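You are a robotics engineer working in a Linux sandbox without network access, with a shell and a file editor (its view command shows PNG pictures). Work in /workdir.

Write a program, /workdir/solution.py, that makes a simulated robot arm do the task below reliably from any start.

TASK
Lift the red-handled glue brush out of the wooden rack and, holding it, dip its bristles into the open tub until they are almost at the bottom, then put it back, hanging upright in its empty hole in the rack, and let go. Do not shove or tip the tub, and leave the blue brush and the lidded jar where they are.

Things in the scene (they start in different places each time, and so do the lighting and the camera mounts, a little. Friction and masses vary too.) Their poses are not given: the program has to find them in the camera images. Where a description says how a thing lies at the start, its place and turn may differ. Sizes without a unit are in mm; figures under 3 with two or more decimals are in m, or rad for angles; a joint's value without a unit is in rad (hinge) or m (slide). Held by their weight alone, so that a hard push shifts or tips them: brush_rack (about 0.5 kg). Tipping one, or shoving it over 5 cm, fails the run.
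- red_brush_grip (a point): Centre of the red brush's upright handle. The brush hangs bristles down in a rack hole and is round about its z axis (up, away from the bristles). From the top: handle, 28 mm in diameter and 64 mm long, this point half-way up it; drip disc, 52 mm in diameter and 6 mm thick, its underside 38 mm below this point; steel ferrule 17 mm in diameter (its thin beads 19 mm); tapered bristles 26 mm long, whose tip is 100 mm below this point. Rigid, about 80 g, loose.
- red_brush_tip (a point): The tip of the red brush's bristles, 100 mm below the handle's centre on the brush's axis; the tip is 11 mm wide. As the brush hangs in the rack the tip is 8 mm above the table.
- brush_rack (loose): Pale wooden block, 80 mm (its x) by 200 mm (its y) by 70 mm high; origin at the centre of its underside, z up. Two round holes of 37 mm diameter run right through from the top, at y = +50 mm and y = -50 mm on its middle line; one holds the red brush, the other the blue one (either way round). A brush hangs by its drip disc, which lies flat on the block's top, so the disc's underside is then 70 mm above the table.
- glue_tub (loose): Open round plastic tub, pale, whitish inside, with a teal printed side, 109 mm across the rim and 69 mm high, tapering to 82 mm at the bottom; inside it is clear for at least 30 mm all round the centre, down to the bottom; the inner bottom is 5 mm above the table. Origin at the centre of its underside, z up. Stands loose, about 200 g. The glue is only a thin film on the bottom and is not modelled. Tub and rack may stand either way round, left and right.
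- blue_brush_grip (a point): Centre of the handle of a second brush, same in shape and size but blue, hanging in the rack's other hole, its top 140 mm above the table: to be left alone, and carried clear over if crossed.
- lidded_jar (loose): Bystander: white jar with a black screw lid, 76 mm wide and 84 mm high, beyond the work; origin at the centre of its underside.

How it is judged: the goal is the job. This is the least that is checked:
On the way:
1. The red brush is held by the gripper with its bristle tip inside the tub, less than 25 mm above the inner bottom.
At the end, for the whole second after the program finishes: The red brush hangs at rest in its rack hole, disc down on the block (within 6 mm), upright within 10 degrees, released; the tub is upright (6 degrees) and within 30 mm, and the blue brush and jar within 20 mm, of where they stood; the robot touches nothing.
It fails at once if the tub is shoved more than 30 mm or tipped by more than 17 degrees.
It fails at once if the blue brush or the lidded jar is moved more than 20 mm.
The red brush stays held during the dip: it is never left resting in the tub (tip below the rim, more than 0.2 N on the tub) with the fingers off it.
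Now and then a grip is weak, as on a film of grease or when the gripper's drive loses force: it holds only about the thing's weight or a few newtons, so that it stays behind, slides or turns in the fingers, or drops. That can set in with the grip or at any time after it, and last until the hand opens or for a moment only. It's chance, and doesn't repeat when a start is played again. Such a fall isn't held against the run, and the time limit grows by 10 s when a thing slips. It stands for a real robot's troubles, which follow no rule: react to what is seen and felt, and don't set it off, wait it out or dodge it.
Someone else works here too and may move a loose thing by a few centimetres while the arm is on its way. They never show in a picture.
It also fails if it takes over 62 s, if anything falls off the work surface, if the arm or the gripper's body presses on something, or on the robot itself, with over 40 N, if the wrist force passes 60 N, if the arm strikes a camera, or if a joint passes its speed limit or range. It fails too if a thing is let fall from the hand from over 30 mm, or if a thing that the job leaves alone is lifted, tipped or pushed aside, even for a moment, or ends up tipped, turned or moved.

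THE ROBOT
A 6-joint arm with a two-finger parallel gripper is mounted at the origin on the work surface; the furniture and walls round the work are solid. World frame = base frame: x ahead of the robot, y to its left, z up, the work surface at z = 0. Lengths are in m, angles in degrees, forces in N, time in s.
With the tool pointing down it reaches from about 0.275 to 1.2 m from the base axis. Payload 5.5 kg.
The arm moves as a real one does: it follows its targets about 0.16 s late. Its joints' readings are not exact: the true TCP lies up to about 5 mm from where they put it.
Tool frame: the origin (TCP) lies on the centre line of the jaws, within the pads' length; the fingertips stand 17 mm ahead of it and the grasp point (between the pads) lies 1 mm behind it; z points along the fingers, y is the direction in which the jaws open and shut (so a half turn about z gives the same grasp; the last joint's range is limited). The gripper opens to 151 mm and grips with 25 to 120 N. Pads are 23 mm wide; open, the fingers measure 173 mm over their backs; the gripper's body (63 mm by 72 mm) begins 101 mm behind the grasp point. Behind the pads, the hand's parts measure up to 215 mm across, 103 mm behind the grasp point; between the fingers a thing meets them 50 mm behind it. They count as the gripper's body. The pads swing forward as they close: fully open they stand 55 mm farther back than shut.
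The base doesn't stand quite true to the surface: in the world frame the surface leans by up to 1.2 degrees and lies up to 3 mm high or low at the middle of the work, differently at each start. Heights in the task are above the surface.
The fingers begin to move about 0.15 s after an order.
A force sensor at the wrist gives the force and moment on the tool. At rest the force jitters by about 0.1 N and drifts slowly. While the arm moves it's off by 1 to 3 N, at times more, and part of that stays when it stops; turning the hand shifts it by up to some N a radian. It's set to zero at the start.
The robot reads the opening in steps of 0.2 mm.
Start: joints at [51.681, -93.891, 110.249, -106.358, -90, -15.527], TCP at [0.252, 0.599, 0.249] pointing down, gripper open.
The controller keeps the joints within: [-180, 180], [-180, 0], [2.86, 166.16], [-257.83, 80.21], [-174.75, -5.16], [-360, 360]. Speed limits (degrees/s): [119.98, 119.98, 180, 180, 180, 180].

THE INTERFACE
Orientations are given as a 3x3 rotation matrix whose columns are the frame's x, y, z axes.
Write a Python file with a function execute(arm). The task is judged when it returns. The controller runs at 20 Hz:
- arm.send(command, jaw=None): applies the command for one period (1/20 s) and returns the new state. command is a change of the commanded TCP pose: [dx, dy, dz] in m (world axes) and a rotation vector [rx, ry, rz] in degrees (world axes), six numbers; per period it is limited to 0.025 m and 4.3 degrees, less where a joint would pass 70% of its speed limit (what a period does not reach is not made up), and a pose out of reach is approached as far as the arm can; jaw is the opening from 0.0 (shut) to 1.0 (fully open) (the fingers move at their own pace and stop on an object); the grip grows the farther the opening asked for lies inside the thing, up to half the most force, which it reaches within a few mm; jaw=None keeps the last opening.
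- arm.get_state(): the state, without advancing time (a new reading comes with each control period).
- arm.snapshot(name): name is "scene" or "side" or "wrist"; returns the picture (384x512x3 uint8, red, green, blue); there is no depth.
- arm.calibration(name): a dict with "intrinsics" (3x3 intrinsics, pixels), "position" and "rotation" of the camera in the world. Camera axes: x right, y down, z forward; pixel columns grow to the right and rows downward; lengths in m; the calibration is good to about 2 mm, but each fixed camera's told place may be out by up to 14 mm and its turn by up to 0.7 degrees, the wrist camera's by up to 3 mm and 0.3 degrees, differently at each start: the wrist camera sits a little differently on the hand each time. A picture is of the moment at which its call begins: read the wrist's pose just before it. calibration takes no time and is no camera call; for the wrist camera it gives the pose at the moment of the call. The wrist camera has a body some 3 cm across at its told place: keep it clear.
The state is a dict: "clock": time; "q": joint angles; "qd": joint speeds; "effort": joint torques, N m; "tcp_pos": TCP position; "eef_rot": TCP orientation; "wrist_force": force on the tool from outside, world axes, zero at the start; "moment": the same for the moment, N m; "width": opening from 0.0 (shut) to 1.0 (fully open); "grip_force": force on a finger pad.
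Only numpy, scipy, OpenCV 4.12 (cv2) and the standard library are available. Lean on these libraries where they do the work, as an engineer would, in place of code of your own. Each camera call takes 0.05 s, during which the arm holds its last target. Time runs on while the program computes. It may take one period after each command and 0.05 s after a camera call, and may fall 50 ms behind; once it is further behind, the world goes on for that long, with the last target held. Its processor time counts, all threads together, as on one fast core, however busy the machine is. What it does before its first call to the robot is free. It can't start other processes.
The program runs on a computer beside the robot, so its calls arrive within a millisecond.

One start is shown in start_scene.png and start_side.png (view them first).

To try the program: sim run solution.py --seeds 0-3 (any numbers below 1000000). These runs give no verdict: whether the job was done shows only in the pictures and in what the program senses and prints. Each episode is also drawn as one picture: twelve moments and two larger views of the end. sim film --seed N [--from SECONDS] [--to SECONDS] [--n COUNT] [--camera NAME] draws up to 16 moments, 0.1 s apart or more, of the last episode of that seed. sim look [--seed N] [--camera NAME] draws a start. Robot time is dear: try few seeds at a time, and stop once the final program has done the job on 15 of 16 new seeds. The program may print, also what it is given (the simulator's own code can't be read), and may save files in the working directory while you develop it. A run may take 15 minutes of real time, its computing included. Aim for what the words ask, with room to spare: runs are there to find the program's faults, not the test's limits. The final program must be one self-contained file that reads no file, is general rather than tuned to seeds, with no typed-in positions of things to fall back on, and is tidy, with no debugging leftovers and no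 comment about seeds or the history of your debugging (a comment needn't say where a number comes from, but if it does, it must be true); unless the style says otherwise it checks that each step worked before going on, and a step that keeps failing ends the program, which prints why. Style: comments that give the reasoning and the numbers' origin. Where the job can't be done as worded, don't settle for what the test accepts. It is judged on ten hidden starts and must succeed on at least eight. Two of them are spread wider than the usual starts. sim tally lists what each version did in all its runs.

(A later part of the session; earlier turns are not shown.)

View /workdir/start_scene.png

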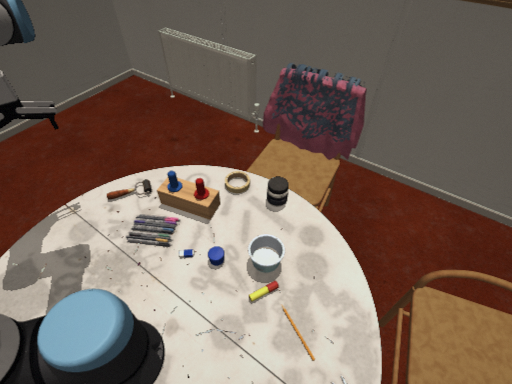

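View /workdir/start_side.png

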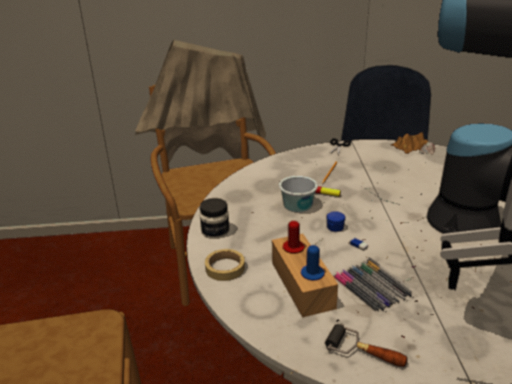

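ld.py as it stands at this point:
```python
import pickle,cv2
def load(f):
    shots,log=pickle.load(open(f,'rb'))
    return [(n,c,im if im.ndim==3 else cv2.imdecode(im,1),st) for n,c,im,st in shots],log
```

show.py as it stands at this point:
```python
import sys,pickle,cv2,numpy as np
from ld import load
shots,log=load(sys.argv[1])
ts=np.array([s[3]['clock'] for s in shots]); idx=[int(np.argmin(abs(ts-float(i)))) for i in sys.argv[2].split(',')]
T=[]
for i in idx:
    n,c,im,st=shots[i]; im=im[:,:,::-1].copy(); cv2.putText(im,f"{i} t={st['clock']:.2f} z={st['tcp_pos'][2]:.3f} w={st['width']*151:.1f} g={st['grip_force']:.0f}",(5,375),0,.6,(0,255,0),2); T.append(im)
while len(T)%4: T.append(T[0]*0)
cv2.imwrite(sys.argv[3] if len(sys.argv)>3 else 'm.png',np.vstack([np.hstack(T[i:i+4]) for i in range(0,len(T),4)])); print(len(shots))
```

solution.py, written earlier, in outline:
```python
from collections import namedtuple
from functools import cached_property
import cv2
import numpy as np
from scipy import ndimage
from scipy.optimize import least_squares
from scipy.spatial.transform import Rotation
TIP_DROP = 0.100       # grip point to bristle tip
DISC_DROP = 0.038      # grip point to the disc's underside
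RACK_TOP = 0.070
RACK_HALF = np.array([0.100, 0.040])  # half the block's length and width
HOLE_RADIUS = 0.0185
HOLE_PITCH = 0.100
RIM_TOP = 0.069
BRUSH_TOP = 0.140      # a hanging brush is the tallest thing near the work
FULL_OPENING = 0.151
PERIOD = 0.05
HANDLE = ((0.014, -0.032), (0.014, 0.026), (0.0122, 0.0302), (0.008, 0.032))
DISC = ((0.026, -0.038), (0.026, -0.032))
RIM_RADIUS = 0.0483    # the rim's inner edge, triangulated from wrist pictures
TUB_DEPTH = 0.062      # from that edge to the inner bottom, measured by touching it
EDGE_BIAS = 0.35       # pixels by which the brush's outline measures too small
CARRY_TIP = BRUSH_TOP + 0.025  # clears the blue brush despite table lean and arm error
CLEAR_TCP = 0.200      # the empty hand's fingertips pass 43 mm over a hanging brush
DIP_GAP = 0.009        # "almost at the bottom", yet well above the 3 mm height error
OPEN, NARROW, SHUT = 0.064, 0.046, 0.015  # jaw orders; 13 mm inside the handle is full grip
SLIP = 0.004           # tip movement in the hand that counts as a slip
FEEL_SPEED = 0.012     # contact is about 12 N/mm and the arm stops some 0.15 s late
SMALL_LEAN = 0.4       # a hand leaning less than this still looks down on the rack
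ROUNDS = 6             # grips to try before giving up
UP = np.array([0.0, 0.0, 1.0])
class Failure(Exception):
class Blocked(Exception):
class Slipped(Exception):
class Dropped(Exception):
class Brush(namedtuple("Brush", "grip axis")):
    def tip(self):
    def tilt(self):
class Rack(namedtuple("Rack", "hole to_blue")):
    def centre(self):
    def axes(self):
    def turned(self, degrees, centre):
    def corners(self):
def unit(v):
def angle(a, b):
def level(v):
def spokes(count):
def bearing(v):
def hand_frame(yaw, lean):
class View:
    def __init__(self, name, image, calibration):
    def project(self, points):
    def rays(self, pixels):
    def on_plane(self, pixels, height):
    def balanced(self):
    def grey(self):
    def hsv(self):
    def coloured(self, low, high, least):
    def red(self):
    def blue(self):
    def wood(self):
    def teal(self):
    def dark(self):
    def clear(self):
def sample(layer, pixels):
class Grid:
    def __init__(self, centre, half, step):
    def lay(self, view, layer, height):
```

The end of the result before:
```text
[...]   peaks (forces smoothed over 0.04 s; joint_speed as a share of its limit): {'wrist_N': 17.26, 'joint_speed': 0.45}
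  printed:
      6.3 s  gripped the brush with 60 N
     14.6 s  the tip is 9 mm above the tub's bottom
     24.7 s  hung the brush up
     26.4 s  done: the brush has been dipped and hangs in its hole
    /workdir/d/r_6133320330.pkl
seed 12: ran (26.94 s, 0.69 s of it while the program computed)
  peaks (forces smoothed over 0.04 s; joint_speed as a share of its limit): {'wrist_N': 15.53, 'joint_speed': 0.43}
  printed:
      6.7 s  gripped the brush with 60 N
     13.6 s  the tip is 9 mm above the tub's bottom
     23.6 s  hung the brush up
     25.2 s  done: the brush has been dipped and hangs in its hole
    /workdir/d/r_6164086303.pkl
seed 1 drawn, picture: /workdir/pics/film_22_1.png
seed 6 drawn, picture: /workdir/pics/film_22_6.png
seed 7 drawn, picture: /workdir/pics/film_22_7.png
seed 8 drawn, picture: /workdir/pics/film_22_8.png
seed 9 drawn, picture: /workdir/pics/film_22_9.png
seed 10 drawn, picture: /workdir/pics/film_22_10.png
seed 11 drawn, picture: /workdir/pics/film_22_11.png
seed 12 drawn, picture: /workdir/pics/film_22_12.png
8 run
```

```bash
cd /workdir; cat > lg.py <<'E'
import sys; from ld import load
import numpy as np
np.set_printoptions(suppress=True,linewidth=200)
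shots,log=load(sys.argv[1]); a,b=float(sys.argv[2]),float(sys.argv[3]); k=int(sys.argv[4]) if len(sys.argv)>4 else 1
for st,c,j in [l for l in log if a<=l[0]['clock']<=b][::k]: print(round(st['clock'],2),st['tcp_pos'].round(4),st['wrist_force'].round(1),'w',round(st['width']*151,1),'g',round(st['grip_force'],1),round(j*151), st['q'].round())
E
python3 lg.py d/r_6122317745.pkl 5.6 7.2; echo; python3 lg.py d/r_6092125739.pkl 9.3 11;  python3 lg.py d/r_6092125739.pkl 11 17 3; python3 show.py d/r_6092125739.pkl 9.5,9.7,9.8,9.9,10.0,10.1,10.35,11,12.5,14,15.5,16.6; sim film --seed 9 --from 9.6 --to 16.7 --n 12 --camera side
```

View /workdir/m.png

```text
5.62 [0.5158 0.2114 0.1061] [0.7 0.1 0.1] w 64.0 g 0.0 15 [   4.  -97.  129. -122.  -90. -101.]
5.67 [0.5158 0.2114 0.1061] [ 0.7 -0.1  0. ] w 64.0 g 0.0 15 [   4.  -97.  129. -122.  -90. -101.]
5.72 [0.5158 0.2114 0.1061] [ 0.8  0.1 -0.1] w 57.7 g 0.0 15 [   4.  -97.  129. -122.  -90. -101.]
5.77 [0.5158 0.2114 0.1061] [ 0.7 -0.  -0.2] w 49.7 g 0.0 15 [   4.  -97.  129. -122.  -90. -101.]
5.82 [0.5158 0.2114 0.1061] [ 0.7  0.  -0.2] w 41.6 g 0.0 15 [   4.  -97.  129. -122.  -90. -101.]
5.87 [0.5158 0.2114 0.1061] [0.7 0.1 0.1] w 33.8 g 0.0 15 [   4.  -97.  129. -122.  -90. -101.]
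5.92 [0.5158 0.2114 0.1061] [-7.2 -0.8 29.4] w 26.1 g 30.7 15 [   4.  -97.  129. -122.  -90. -101.]
5.97 [0.5163 0.2115 0.1066] [0.9 0.1 5.2] w 24.9 g 60.5 15 [   4.  -97.  129. -122.  -90. -101.]
6.02 [0.5163 0.2115 0.1066] [0.9 0.1 6.4] w 24.9 g 60.6 15 [   4.  -97.  129. -122.  -90. -101.]
6.07 [0.5163 0.2115 0.1066] [0.8 0.1 6.3] w 24.9 g 60.6 15 [   4.  -97.  129. -122.  -90. -101.]
6.17 [0.5163 0.2115 0.1066] [1.5 0.3 5.3] w 24.9 g 60.6 15 [   4.  -97.  129. -122.  -90. -101.]
6.27 [0.5157 0.2114 0.1075] [ 0.7  0.2 -1.3] w 24.9 g 60.1 15 [   4.  -97.  129. -122.  -90. -101.]
6.37 [0.5156 0.2114 0.1125] [ 1.2  0.3 -0.1] w 26.9 g 5.5 15 [   4.  -98.  128. -121.  -90. -101.]
6.42 [0.5159 0.2114 0.1148] [ 0.9 -0.4  0.4] w 26.9 g 4.9 15 [   4.  -98.  128. -121.  -90. -101.]
6.47 [0.5159 0.2114 0.1161] [0.8 0.1 0.2] w 26.9 g 4.6 15 [   4.  -98.  128. -120.  -90. -101.]
6.52 [0.5159 0.2114 0.1168] [ 1.1 -0.2 -0.1] w 26.9 g 4.4 15 [   4.  -98.  128. -120.  -90. -101.]
6.62 [0.5158 0.2114 0.1173] [ 0.9  0.1 -0.5] w 26.9 g 5.6 15 [   4.  -98.  128. -120.  -90. -101.]
6.67 [0.5158 0.2114 0.1173] [ 1.  -0.2  0.3] w 26.9 g 5.9 15 [   4.  -98.  128. -120.  -90. -101.]
6.72 [0.5159 0.2114 0.1171] [ 1.1 -0.2  0.7] w 26.9 g 6.1 15 [   4.  -98.  128. -120.  -90. -101.]
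6.77 [0.5159 0.2114 0.1167] [ 1.  -0.   0.6] w 26.9 g 6.2 15 [   4.  -98.  128. -120.  -90. -101.]
6.82 [0.5159 0.2114 0.1163] [ 1.  -0.2  0.5] w 26.9 g 6.3 15 [   4.  -98.  128. -120.  -90. -101.]
6.87 [0.5159 0.2114 0.1157] [ 1.1 -0.2  0.6] w 26.9 g 6.4 15 [   4.  -98.  128. -121.  -90. -101.]
6.92 [0.5159 0.2114 0.1152] [1.1 0.1 0.7] w 26.9 g 6.5 15 [   4.  -98.  128. -121.  -90. -101.]
6.97 [0.5159 0.2114 0.1146] [1.  0.1 0.8] w 26.9 g 6.7 15 [   4.  -98.  128. -121.  -90. -101.]
7.02 [0.5159 0.2114 0.114 ] [0.9 0.4 0.6] w 26.9 g 6.8 15 [   4.  -98.  128. -121.  -90. -101.]
7.07 [0.5159 0.2114 0.1134] [1.  0.3 0.4] w 26.9 g 7.0 15 [   4.  -98.  128. -121.  -90. -101.]
7.12 [0.5159 0.2114 0.1128] [0.7 0.6 0.8] w 26.9 g 7.1 15 [   4.  -98.  128. -121.  -90. -101.]
7.17 [0.5159 0.2114 0.1122] [0.9 0.3 0.9] w 26.9 g 6.2 15 [   4.  -98.  128. -121.  -90. -101.]

9.39 [ 0.5346 -0.0825  0.2656] [-0.2  0.3 -1.2] w 24.9 g 60.1 15 [ -28. -106.  118. -102.  -90. -129.]
9.49 [ 0.5269 -0.0619  0.2656] [-0.6 -0.4 -1.6] w 24.9 g 60.1 15 [ -26. -107.  119. -102.  -90. -127.]
9.59 [ 0.5193 -0.0414  0.2655] [-1.2 -0.4 -1.4] w 24.9 g 60.1 15 [ -24. -108.  120. -102.  -90. -126.]
9.69 [ 0.5116 -0.0208  0.2655] [-0.1 -0.8 -1.7] w 24.9 g 60.1 15 [ -22. -109.  120. -101.  -90. -124.]
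9.79 [ 0.504  -0.0003  0.2655] [-0.2 -0.6 -0.6] w 24.9 g 60.1 15 [ -20. -110.  121. -101.  -90. -122.]
9.89 [0.4963 0.0202 0.2655] [-0.1 -0.3 -0.5] w 24.9 g 60.1 15 [ -18. -111.  121. -101.  -90. -120.]
9.99 [0.489  0.0399 0.2655] [-0.6  0.9 -1.6] w 24.9 g 60.1 15 [ -16. -111.  122. -100.  -90. -118.]
10.09 [0.4827 0.0564 0.2655] [-1.8  1.2 -1.2] w 24.9 g 60.1 15 [ -14. -112.  122. -100.  -90. -116.]
10.19 [0.4784 0.0675 0.2655] [-0.7  1.5 -1.3] w 24.9 g 60.1 15 [ -13. -112.  122. -100.  -90. -115.]
10.24 [0.4772 0.0706 0.2655] [-0.3  1.1 -1.5] w 24.9 g 60.1 15 [ -13. -112.  122. -100.  -90. -114.]
10.29 [0.4766 0.0723 0.2655] [-0.2  0.6 -1.2] w 24.9 g 60.1 15 [ -13. -112.  122. -100.  -90. -114.]
10.34 [0.4762 0.0732 0.2655] [-0.2  0.3 -1.4] w 24.9 g 60.1 15 [ -12. -112.  122. -100.  -90. -114.]
10.44 [0.4759 0.074  0.2655] [-0.   0.1 -1.5] w 24.9 g 60.1 15 [ -12. -112.  122. -100.  -90. -114.]
10.54 [0.4758 0.0742 0.2668] [ 0.   0.1 -1.7] w 24.9 g 60.1 15 [ -12. -112.  122. -100.  -90. -114.]
10.64 [0.4757 0.0742 0.2717] [ 0.3 -0.1 -2.5] w 24.9 g 60.1 15 [ -12. -112.  122.  -99.  -90. -114.]
10.74 [0.4758 0.0742 0.2803] [ 0.4 -0.2 -1.1] w 24.9 g 60.1 15 [ -12. -113.  121.  -98.  -90. -114.]
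10.84 [0.4759 0.0742 0.2907] [ 0.3 -0.3 -0.4] w 24.9 g 60.1 15 [ -12. -113.  120.  -97.  -90. -114.]
10.94 [0.4759 0.0742 0.3015] [ 0.5 -0.3 -0.6] w 24.9 g 60.1 15 [ -12. -113.  119.  -96.  -90. -114.]
11.04 [0.476  0.0742 0.3111] [-0.1  0.4 -0.7] w 24.9 g 60.1 15 [ -12. -113.  118.  -95.  -90. -114.]
11.34 [0.4775 0.0694 0.3203] [-0.8  2.  -1.5] w 24.9 g 60.0 15 [ -13. -113.  117.  -94.  -90. -115.]
11.64 [0.4927 0.0269 0.3221] [-1.6  0.1 -2.6] w 24.9 g 60.0 15 [ -21. -111.  116.  -92.  -86. -123.]
11.94 [ 0.5141 -0.034   0.3245] [ 0.3 -0.1 -1.4] w 24.9 g 60.0 15 [ -30. -107.  112.  -88.  -82. -133.]
12.24 [ 0.5357 -0.0957  0.327 ] [ 0.3 -1.2 -2.1] w 24.9 g 60.0 15 [ -37. -101.  107.  -84.  -80. -141.]
12.54 [ 0.5573 -0.1574  0.3294] [ 0.3 -1.  -2. ] w 24.9 g 60.1 15 [ -42.  -94.  101.  -78.  -78. -148.]
12.84 [ 0.5738 -0.2052  0.3309] [ 0.9 -1.6 -1.6] w 24.9 g 60.1 15 [ -45.  -88.   95.  -74.  -77. -153.]
13.14 [ 0.5773 -0.2151  0.3262] [-1.1  0.1 -0.9] w 24.9 g 60.1 15 [ -46.  -87.   94.  -73.  -77. -153.]
13.44 [ 0.5818 -0.2258  0.2916] [-1.1  0.6 -2.4] w 24.9 g 60.1 15 [ -46.  -85.   96.  -77.  -77. -154.]
13.74 [ 0.5872 -0.2388  0.2492] [-0.   0.8 -2.4] w 24.9 g 60.1 15 [ -46.  -83.   98.  -81.  -77. -154.]
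14.04 [ 0.5919 -0.2502  0.2116] [-0.2  0.1 -2.2] w 24.9 g 60.1 15 [ -47.  -81.  100.  -84.  -77. -154.]
14.34 [ 0.593  -0.2527  0.2036] [ 0.3  0.1 -1.6] w 24.9 g 60.1 15 [ -47.  -81.  100.  -85.  -77. -154.]
14.69 [ 0.5929 -0.254   0.199 ] [ 0.  -0.1 -0.6] w 24.9 g 60.1 15 [ -47.  -80.  101.  -86.  -77. -155.]
14.99 [ 0.5922 -0.259   0.1788] [ 0.2  0.3 -2. ] w 24.9 g 60.1 15 [ -47.  -79.  102.  -87.  -77. -155.]
15.19 [ 0.592  -0.2606  0.1723] [-0.2 -0.2 -0.9] w 24.9 g 60.1 15 [ -47.  -79.  102.  -88.  -78. -155.]
15.34 [ 0.5921 -0.261   0.1693] [-0.4 -0.  -1.7] w 24.9 g 60.1 15 [ -47.  -79.  102.  -88.  -78. -155.]
15.49 [ 0.5922 -0.2614  0.1663] [-0.5 -0.2 -1.2] w 24.9 g 60.1 15 [ -47.  -79.  102.  -89.  -78. -155.]
15.64 [ 0.5923 -0.2617  0.1634] [ 0.  -0.2 -0.8] w 24.9 g 60.1 15 [ -47.  -79.  102.  -89.  -78. -155.]
15.79 [ 0.5924 -0.2621  0.1604] [-0.1  0.1 -0.8] w 24.9 g 60.1 15 [ -47.  -79.  103.  -89.  -78. -155.]
16.09 [ 0.5925 -0.2623  0.1485] [-0.3  0.5 -1.3] w 24.9 g 60.1 15 [ -47.  -78.  103.  -90.  -78. -155.]
16.39 [ 0.5924 -0.262   0.132 ] [-0.   2.5  0.4] w 24.9 g 60.8 15 [ -47.  -77.  104.  -92.  -78. -155.]
16.69 [ 0.5928 -0.2622  0.1165] [-11.8   4.3  63.2] w 24.9 g 67.4 15 [ -47.  -77.  105.  -94.  -77. -155.]
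96
picture: /workdir/pics/part_1_9.png
```

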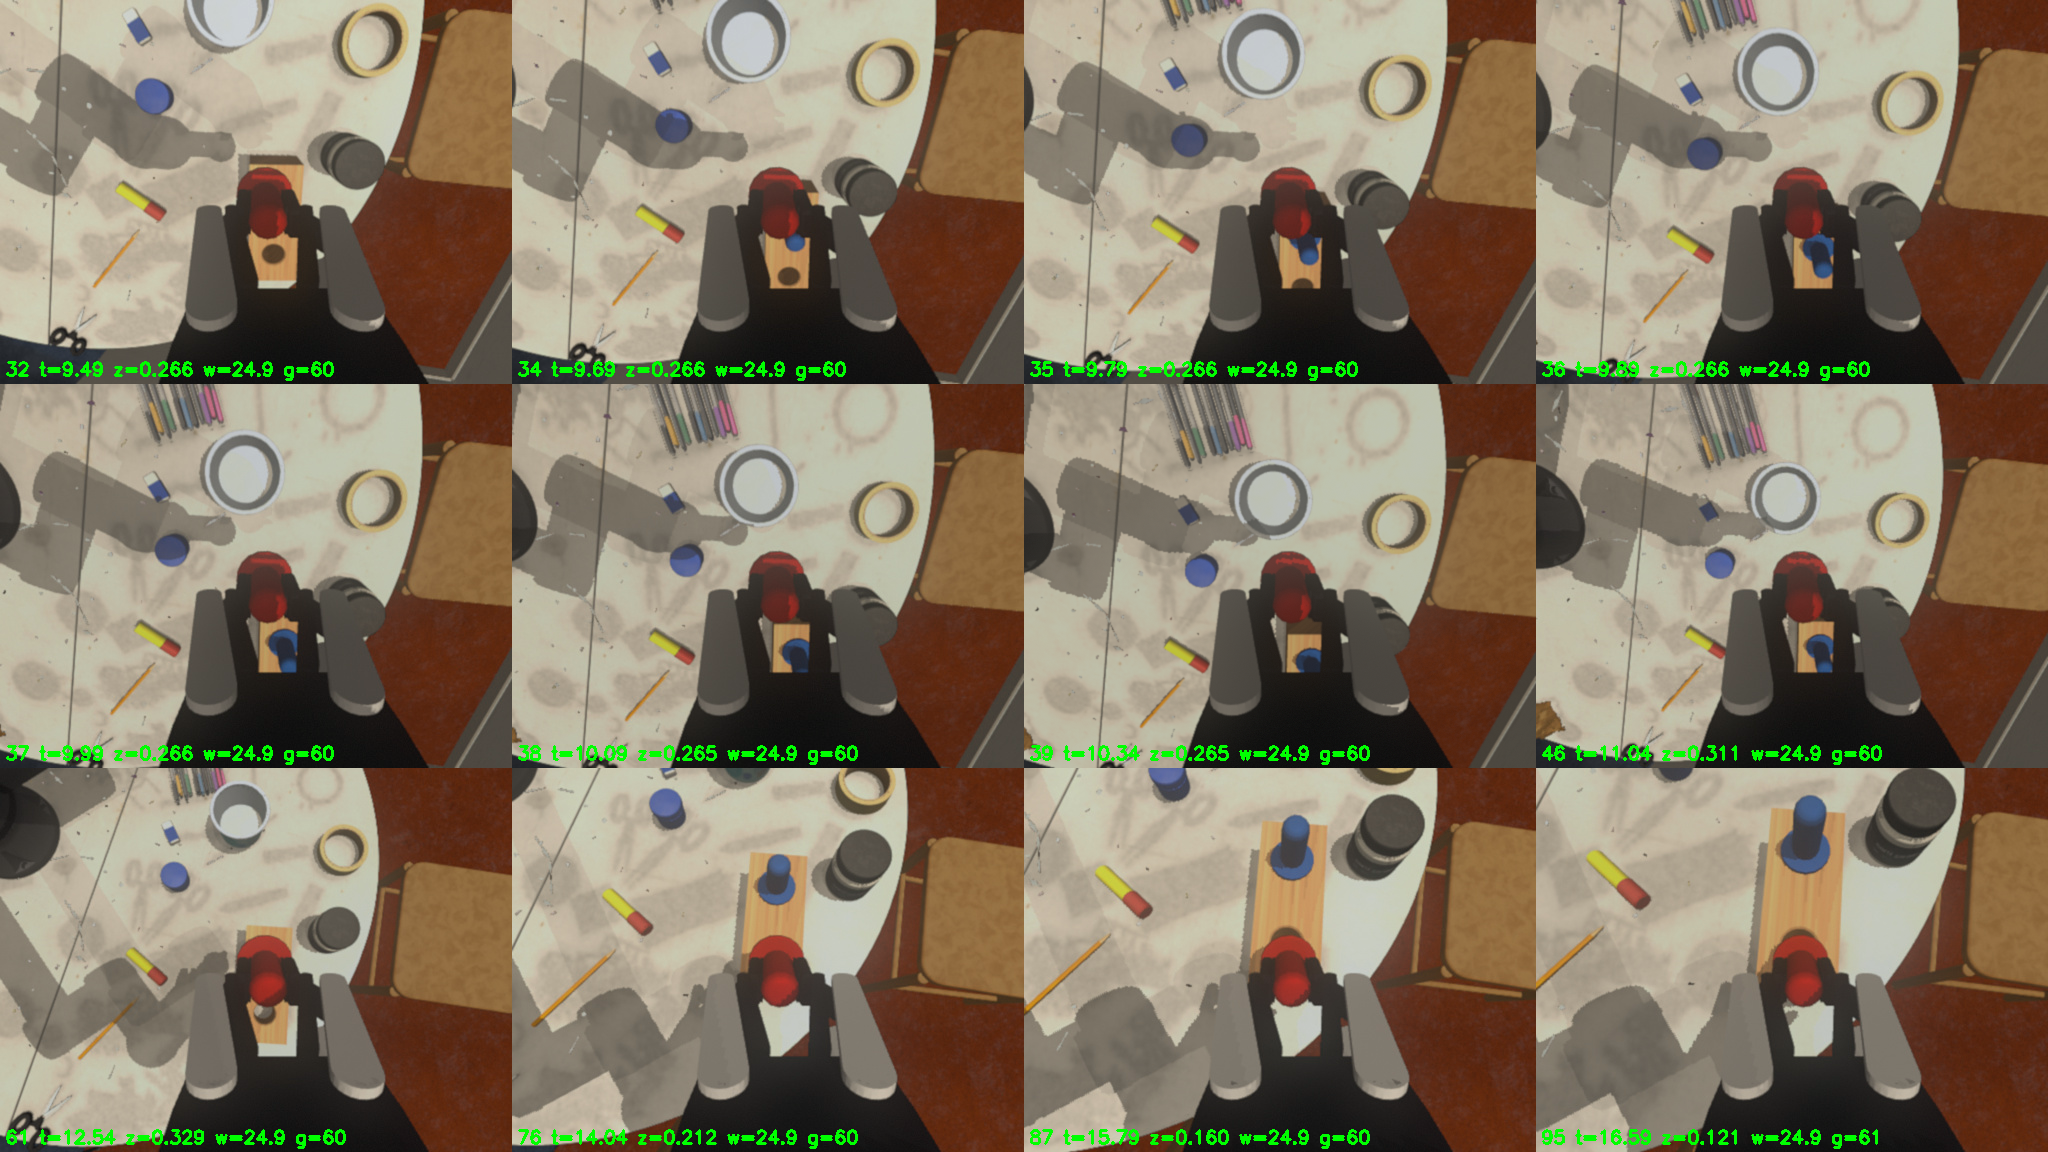

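```bash
cd /workdir; cat > t5.py <<'E'
from solution import *
from ld import load
import sys
shots,log=load(sys.argv[1]); ts=np.array([s[3]['clock'] for s in shots]); T=[]
for t in map(float,sys.argv[2].split(',')):
    n,c,im,st=shots[int(np.argmin(abs(ts-t)))]; v=View(n,im,c); h,s,val=v.hsv
    cr=lambda a: cv2.resize(a[150:260,215:315],None,fx=4,fy=4,interpolation=cv2.INTER_NEAREST)
    a=cr(im[:,:,::-1])
    for q in red_outline(v,st['tcp_pos']): cv2.circle(a,tuple(((q-[215,150]+.5)*4).astype(int)),1,(0,255,0),-1)
    J=lambda x:cv2.applyColorMap(np.clip(x*255,0,255).astype(np.uint8),cv2.COLORMAP_JET)
    T.append(np.vstack([a,cr(J((h+10)/30)),cr(J(s/.8))]))
cv2.imwrite('m.png',np.hstack(T))
E
python3 t5.py d/r_6092125739.pkl 6.8,9.79,10.09,10.35,12.5
```

View /workdir/m.png

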